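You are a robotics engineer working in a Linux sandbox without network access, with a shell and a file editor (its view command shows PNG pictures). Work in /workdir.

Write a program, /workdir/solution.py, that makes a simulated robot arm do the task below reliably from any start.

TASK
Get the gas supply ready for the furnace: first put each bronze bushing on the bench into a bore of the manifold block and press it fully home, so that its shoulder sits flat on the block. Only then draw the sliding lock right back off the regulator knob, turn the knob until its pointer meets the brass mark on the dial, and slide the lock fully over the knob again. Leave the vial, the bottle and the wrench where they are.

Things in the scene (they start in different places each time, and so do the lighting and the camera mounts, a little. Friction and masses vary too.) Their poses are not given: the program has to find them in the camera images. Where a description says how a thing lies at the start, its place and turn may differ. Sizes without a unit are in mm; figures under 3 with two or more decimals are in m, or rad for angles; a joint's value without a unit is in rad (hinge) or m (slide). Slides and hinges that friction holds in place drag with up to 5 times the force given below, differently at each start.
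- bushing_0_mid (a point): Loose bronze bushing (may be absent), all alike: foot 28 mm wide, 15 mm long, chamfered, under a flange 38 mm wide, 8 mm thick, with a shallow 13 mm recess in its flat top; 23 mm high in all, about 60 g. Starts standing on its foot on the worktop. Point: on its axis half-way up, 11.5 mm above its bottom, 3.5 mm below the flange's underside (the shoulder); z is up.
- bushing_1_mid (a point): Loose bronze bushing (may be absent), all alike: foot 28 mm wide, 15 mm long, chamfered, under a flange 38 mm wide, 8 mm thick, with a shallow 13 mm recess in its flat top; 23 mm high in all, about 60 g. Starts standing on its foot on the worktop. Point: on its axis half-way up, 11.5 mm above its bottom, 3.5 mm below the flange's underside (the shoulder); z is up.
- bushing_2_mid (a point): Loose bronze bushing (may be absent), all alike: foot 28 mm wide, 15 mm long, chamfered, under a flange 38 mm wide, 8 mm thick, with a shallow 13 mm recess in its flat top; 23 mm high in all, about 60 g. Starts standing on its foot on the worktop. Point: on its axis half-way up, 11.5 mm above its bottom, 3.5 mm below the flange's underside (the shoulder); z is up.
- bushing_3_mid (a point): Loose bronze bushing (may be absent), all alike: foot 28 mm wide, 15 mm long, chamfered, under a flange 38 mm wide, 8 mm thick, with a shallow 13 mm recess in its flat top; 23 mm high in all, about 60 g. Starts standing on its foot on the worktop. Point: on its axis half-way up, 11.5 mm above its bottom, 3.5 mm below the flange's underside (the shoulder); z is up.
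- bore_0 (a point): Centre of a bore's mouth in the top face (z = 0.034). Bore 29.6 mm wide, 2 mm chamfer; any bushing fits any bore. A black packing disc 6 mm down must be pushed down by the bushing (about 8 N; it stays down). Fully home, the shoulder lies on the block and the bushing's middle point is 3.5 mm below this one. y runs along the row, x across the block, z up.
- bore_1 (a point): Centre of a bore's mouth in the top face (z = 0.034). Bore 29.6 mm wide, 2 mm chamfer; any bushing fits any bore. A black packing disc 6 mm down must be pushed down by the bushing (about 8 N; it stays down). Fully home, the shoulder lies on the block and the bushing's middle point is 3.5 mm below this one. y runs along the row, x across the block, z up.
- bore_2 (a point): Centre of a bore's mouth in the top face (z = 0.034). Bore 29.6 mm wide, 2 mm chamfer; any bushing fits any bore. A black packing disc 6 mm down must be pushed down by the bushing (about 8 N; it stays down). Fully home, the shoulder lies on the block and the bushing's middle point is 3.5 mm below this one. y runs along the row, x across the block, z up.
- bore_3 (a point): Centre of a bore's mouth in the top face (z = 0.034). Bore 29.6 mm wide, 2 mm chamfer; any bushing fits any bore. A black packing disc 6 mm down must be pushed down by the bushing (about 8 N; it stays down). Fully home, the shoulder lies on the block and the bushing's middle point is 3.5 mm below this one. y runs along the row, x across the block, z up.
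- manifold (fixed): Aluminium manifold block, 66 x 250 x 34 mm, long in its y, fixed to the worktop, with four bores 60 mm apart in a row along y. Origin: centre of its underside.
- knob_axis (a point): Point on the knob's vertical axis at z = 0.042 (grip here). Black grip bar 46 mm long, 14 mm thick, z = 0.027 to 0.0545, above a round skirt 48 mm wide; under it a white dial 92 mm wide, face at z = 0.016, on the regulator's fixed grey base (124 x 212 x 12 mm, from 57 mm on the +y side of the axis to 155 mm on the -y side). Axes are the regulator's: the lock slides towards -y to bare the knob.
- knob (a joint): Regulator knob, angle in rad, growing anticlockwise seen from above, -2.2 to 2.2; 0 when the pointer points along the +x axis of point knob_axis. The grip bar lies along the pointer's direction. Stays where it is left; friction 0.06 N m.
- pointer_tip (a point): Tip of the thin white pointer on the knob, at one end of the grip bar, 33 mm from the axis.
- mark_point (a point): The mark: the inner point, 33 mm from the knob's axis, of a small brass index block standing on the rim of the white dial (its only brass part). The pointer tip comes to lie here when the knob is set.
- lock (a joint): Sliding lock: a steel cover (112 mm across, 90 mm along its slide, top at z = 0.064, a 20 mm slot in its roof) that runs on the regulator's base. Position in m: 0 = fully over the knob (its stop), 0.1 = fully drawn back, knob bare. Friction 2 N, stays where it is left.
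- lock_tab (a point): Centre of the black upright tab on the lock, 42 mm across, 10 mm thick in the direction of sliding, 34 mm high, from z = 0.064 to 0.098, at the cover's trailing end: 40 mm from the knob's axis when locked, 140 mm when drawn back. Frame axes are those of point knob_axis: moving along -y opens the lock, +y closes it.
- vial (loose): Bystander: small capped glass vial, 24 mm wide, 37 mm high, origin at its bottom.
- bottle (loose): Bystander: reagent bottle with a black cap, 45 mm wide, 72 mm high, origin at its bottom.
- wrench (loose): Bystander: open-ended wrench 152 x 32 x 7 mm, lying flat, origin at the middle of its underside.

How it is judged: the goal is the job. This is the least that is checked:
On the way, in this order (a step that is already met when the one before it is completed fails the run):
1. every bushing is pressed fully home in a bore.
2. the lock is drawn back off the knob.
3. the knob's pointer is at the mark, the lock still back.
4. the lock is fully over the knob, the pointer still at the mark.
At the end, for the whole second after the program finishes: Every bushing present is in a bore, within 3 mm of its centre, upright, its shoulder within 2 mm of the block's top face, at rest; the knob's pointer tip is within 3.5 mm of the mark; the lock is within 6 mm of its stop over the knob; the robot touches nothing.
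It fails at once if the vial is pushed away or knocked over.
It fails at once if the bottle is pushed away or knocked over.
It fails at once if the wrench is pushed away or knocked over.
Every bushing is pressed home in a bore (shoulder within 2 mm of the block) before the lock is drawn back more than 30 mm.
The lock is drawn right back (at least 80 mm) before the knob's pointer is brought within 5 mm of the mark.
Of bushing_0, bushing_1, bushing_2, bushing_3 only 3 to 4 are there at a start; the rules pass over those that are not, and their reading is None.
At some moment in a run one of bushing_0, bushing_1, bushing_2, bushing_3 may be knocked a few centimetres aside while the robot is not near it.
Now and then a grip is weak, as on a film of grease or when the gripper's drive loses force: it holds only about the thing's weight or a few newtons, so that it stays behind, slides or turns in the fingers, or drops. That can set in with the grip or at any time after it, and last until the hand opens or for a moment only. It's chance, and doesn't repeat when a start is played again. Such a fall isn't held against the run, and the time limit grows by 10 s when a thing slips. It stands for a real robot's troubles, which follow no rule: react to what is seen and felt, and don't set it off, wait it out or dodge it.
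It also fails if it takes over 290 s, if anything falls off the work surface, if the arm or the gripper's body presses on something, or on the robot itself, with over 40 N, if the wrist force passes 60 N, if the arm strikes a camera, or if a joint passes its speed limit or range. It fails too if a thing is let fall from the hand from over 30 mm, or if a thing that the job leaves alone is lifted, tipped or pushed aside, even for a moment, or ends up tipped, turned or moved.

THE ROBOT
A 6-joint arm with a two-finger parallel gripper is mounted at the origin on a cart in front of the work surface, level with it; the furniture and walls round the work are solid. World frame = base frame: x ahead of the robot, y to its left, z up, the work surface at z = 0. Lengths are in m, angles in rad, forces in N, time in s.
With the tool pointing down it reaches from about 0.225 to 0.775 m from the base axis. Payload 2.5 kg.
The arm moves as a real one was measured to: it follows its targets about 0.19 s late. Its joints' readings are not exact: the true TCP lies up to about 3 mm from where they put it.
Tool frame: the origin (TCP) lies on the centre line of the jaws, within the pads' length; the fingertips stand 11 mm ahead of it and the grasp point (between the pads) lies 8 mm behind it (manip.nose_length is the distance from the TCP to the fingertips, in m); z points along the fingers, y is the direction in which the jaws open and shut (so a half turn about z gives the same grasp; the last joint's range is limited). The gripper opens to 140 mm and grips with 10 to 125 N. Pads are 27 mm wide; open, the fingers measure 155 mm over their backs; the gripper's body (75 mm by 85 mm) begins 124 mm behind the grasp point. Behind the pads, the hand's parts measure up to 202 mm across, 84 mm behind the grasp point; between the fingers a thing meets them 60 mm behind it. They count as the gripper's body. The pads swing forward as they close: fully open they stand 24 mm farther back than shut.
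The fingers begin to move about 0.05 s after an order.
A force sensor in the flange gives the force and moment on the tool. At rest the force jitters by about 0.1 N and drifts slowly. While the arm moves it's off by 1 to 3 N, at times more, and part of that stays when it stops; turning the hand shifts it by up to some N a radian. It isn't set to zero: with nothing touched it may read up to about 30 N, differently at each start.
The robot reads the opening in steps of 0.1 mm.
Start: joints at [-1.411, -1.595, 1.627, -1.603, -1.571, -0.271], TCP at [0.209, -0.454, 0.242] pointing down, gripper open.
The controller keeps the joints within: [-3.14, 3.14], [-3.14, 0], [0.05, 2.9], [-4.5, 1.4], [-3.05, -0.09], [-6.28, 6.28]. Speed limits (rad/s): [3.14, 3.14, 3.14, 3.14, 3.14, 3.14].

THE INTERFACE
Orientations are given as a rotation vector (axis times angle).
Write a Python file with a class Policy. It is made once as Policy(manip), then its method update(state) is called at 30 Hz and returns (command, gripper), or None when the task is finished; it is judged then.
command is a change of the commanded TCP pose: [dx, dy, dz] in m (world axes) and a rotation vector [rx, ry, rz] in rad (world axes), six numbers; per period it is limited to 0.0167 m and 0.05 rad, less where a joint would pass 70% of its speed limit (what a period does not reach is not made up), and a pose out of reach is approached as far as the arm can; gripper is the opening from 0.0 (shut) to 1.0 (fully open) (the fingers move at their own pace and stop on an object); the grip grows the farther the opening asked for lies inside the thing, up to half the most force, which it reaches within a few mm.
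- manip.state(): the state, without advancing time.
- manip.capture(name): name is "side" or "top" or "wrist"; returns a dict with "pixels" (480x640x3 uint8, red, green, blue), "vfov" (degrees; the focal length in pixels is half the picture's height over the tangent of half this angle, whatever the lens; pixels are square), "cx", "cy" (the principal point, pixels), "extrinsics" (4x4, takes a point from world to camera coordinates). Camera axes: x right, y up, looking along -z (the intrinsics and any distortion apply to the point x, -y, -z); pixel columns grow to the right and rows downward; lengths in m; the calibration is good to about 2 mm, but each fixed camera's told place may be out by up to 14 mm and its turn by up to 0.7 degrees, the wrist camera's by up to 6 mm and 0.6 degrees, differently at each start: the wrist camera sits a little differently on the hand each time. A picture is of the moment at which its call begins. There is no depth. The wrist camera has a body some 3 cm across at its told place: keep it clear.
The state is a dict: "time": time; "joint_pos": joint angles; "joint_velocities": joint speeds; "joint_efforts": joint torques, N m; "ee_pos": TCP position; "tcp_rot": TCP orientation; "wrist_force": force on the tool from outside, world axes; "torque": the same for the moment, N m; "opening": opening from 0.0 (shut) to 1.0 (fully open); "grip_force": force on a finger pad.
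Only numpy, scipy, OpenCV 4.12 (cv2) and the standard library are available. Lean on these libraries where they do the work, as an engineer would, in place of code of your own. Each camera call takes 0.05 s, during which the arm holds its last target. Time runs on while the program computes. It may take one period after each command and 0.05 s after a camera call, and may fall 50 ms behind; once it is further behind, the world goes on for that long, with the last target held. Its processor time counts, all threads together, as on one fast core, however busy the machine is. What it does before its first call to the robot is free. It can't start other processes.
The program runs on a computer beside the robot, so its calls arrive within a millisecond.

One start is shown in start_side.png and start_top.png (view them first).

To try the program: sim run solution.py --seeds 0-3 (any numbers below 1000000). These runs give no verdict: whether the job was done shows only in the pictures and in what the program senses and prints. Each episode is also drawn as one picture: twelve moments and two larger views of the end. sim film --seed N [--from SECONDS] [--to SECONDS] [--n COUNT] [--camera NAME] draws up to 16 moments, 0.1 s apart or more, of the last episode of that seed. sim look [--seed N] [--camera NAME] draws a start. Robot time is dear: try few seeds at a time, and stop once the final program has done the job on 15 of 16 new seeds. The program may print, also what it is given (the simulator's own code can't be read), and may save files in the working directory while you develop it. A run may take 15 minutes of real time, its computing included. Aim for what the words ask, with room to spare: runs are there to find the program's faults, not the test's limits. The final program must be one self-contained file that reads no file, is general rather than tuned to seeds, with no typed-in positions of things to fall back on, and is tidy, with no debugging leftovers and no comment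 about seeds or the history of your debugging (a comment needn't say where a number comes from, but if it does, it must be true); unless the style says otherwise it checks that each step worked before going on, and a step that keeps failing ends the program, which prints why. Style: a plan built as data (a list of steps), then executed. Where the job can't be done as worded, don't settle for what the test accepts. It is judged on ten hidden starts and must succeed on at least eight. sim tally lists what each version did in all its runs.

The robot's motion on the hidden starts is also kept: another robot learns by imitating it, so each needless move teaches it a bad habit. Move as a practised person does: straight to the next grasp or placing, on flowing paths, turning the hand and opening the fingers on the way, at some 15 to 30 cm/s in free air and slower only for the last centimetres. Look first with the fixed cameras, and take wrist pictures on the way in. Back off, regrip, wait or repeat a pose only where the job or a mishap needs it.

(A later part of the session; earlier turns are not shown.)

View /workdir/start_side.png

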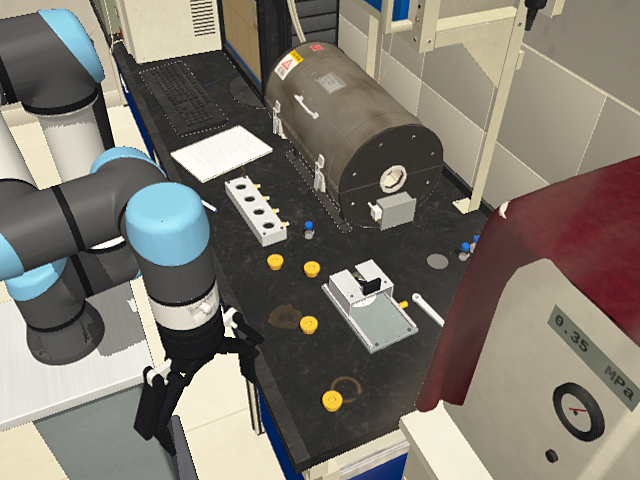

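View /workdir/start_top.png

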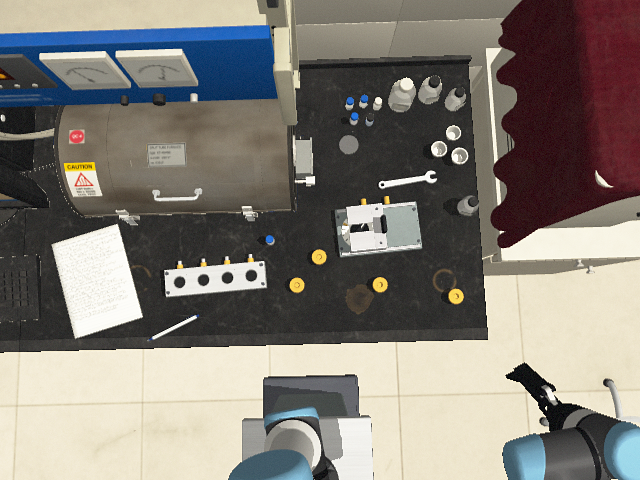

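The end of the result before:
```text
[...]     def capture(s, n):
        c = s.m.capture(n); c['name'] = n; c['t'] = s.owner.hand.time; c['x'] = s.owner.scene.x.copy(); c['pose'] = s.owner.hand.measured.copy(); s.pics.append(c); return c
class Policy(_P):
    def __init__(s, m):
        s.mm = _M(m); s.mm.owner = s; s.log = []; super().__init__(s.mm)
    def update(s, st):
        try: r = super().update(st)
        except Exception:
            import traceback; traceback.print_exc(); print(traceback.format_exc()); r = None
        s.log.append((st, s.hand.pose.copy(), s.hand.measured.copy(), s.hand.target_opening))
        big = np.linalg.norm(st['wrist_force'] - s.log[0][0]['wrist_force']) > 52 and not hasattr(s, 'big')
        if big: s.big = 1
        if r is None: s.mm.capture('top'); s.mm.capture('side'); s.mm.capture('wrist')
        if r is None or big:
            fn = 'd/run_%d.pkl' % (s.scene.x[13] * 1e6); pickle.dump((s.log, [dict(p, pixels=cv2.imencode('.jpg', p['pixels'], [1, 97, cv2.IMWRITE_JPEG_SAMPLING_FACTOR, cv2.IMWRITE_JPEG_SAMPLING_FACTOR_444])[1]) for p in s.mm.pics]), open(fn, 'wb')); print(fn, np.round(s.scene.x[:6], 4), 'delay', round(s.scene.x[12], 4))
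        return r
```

```bash
cd /workdir && grep -n "def track" -A 36 b_see.py; cat t5.py g.py tv.py; ls d | wc -l; sim tally | tail -20
```

```text
232:    def track(self, view, place, shape, bright, most, share=0.7, blur=0.0):
233-        """Look for an outline, `shape` about `place`, within `most` pixels of where it is expected."""
234-        if not view.shows(view.project(self.x, place(self.x))):
235-            return False
236-        _, jacobian = self.expect(view, place)
237-        reach = 2 + 3 * np.sqrt(np.linalg.eigvalsh(jacobian @ self.cov @ jacobian.T)[1])
238-        if reach > most:
239-            return False
240-        shift, noise, found, growth = view.match(view.project(self.x, place(self.x) + shape), bright, reach)
241-        return found > share and abs(growth) < 1.5 and self.fuse(jacobian, shift, noise + blur ** 2 * np.eye(2))
242-
243-    # The first look.
244-
245-    def survey(self):
246-        """Find everything in a picture from above."""
247-        view = self.overview = self.capture("top")
248-        self.reset(BLOCK, self.find_slab(view, BLOCK_HALF, BLOCK_H, BORE_Y, "manifold"), (0.03, 0.03, 0.1))
249-        half = (BASE_X, (BASE_Y[1] - BASE_Y[0]) / 2)
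250-        middle = self.find_slab(view, half, 2 * BASE_H, (), "regulator")
251-        # The black knob shows through the lock's slot at one end of the base.
252-        line = np.array([[(0, y, BAR_TOP) for y in side * np.linspace(0.03, 0.065, 15)] for side in (1, -1)])
253-        if np.argmin(view.sample(self.x, placed(middle, line), view.green).mean(1)):
254-            middle[2] += np.pi
255-        middle[2] = wrap(middle[2])
256-        axis = placed(middle, (0, -np.mean(BASE_Y), 0))
257-        self.reset(REGULATOR, (axis[0], axis[1], middle[2]), (0.03, 0.03, 0.1))
258-        self.reset(LOCK, 0.012, 0.012)
259-        self.tie(view, BLOCK, BLOCK_H)
260-        self.tie(view, REGULATOR, BASE_H)
261-        self.see_bores(view)
262-        self.see_base(view)
263-        self.see_lock(view)
264-        for point, pixel, _ in self.standing(view)[:len(BORE_Y)]:
265-            self.add_bushing(view, point, pixel)
266-        if not self.bushings:
267-            raise Setback("no bushing is to be seen on the bench")
268-        self.find_bystanders(view)
from g import load
exec(open('solution.py').read())
np.set_printoptions(precision=2,suppress=True,linewidth=160)
class H: time=0
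O=[]
for fn,idx in (('d/run_502165.pkl',(77,78,79,82,92)),('d/run_583213.pkl',(12,15,16,20)),('d/run_547294.pkl',(20,30,55)),('d/run_510350.pkl',(24,17)),('d/run_578819.pkl',(59,))):
    log,pics=load(fn)
    for i in idx:
        p=pics[i]; s=Scene(None,H); v=View(p,WRIST,np.zeros((2,3))); x=p['x']; s.x=x if len(x)==28 else np.r_[x[:12],0,x[12:]]
        r=[]
        for b in v.blobs(v.brass,7):
            pt=v.locate(s.x,b.pixel,.023); size=b.area/(np.pi*(.019*v.scale(s.x,pt))**2)
            if size>.4: sh,_,q,g=v.match(v.project(s.x,pt+ring(.019)),True,8); r.append(np.array([size,q,g]))
        print(fn,i,np.median(v.green),r)
        im=p['pixels'][...,::-1].copy(); m=v.brass>0; im[m&~(cv2.erode(v.brass,np.ones((3,3)))>0)]=(255,0,255); O.append(cv2.resize(im[190:370,240:420],(380,380),interpolation=0))
cv2.imwrite('m0.png',np.vstack([np.hstack(O[i:i+5]) for i in (0,5,10)]))
log,pics=load('d/run_502165.pkl'); print(pics[82]['pixels'][285,350:385:2].T, pics[82]['pixels'][305:340:2,328].T)
import numpy as np,pickle,cv2
np.set_printoptions(precision=4,suppress=True,linewidth=160)
def ray(c,uv):
    f=240/np.tan(np.radians(c['vfov'])/2); T=np.linalg.inv(c['extrinsics'])
    return T[:3,3],T[:3,:3]@np.array([(uv[0]-c['cx'])/f,-(uv[1]-c['cy'])/f,-1])
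def onz(c,uv,z):
    o,d=ray(c,uv); return o+d*(z-o[2])/d[2]
def tri(l):
    A=0;b=0
    for c,uv in l:
        o,d=ray(c,uv); d=d/np.linalg.norm(d); P=np.eye(3)-np.outer(d,d); A=A+P;b=b+P@o
    return np.linalg.solve(A,b)
def load(fn):
    log,pics=pickle.load(open(fn,'rb'))
    for p in pics: p['pixels']=cv2.imdecode(p['pixels'],1)
    return log,pics
import pickle,time,numpy as np,cv2
exec(open('a_head.py').read()+open('b_see.py').read())
np.set_printoptions(precision=4,suppress=True,linewidth=160)
log,pics=pickle.load(open('d/p1.pkl','rb'))
class M:
    def capture(s,n): return s.top if n=='top' else s.w
m=M(); m.top=pics[0]; s=Scene(m); t=time.process_time(); s.survey(); print(time.process_time()-t, s.x[12:])
for i,p in enumerate(pics):
    if p['name']=='wrist':
        m.w=p; t=time.process_time(); v=s.glance(i); print(i,round(time.process_time()-t,3),s.x[:3],s.x[12:19],[b.seen for b in s.bushings],s.bores_seen,s.lock_seen,s.read_dial(v))
print(np.sqrt(np.diag(s.cov)))
out=[]
for k in range(48):
    m.top=dict(pics[0]); m.top['pixels']=cv2.imread(f'L/t{k}.png')[...,::-1].copy(); s=Scene(m); im=m.top['pixels'][...,::-1].copy()
    try: s.survey()
    except Setback as e: print(k,e)
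    v=s.overview
    def poly(P,c): cv2.polylines(im,[(cv2.convexHull(v.project(s.x,P).astype('f4'))*16).astype(int)],True,c,1,cv2.LINE_AA,4)
    for i in range(4): poly(s.bore(i)+ring(BORE_R),(0,0,255))
    poly(s.on_regulator(box((.062,.106),.012,.012)-(0,.049,0)),(0,0,255)); poly(s.on_lock(box(TAB_HALF,.064,.098)+(0,TAB_Y,0)),(0,255,0))
    for b in s.bushings: poly(s.top_of(b)+ring(.025),(255,0,255))
    for px,h,r,_ in s.bystanders: poly(v.locate(s.x,px,h)+ring(r),(255,255,0))
    out.append(im[130:350,120:500]); print(k,len(s.bushings),s.x[12:19],np.sqrt(np.diag(s.cov))[[14,17,18]])
for k in range(2): cv2.imwrite(f'm{k}.png',np.vstack([np.hstack(out[24*k+4*r:24*k+4*r+4]) for r in range(6)]))
23
versions 1-1: 2 runs
version 2, p1.py: 1 runs, on seeds 5; peak wrist force 29 N, highest fall 0 mm, largest shift of a thing to be left alone 0 mm
version 3, dev.py: 1 runs, on seeds 5; peak wrist force 1 N, highest fall 0 mm, largest shift of a thing to be left alone 0 mm
version 4, dev.py: 1 runs, on seeds 5; peak wrist force 13 N, highest fall 0 mm, largest shift of a thing to be left alone 0 mm
version 5, dev.py: 1 runs, on seeds 5; peak wrist force 63 N, highest fall 0 mm, largest shift of a thing to be left alone 0 mm
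version 6, dev.py: 1 runs, on seeds 5; peak wrist force 19 N, highest fall 0 mm, largest shift of a thing to be left alone 0 mm
version 7, dev.py: 2 runs, on seeds 0-1; peak wrist force 23 N, highest fall 0 mm, largest shift of a thing to be left alone 0 mm
version 8, dev.py: 1 runs, on seeds 0; peak wrist force 20 N, highest fall 0 mm, largest shift of a thing to be left alone 0 mm
version 9, devA.py: 1 runs, on seeds 2; peak wrist force 29 N, highest fall 0 mm, largest shift of a thing to be left alone 0 mm
version 10, devB.py: 1 runs, on seeds 7; peak wrist force 30 N, highest fall 2 mm, largest shift of a thing to be left alone 0 mm
version 11, dev.py: 4 runs, on seeds 8,30,35,46; peak wrist force 25 N, highest fall 0 mm, largest shift of a thing to be left alone 0 mm
version 12, dev.py: 2 runs, on seeds 8,30; peak wrist force 28 N, highest fall 0 mm, largest shift of a thing to be left alone 0 mm
version 13, dev.py: 8 runs, on seeds 100-107; peak wrist force 64 N, highest fall 33 mm, largest shift of a thing to be left alone 0 mm
The program as it stands hasn't run.
```

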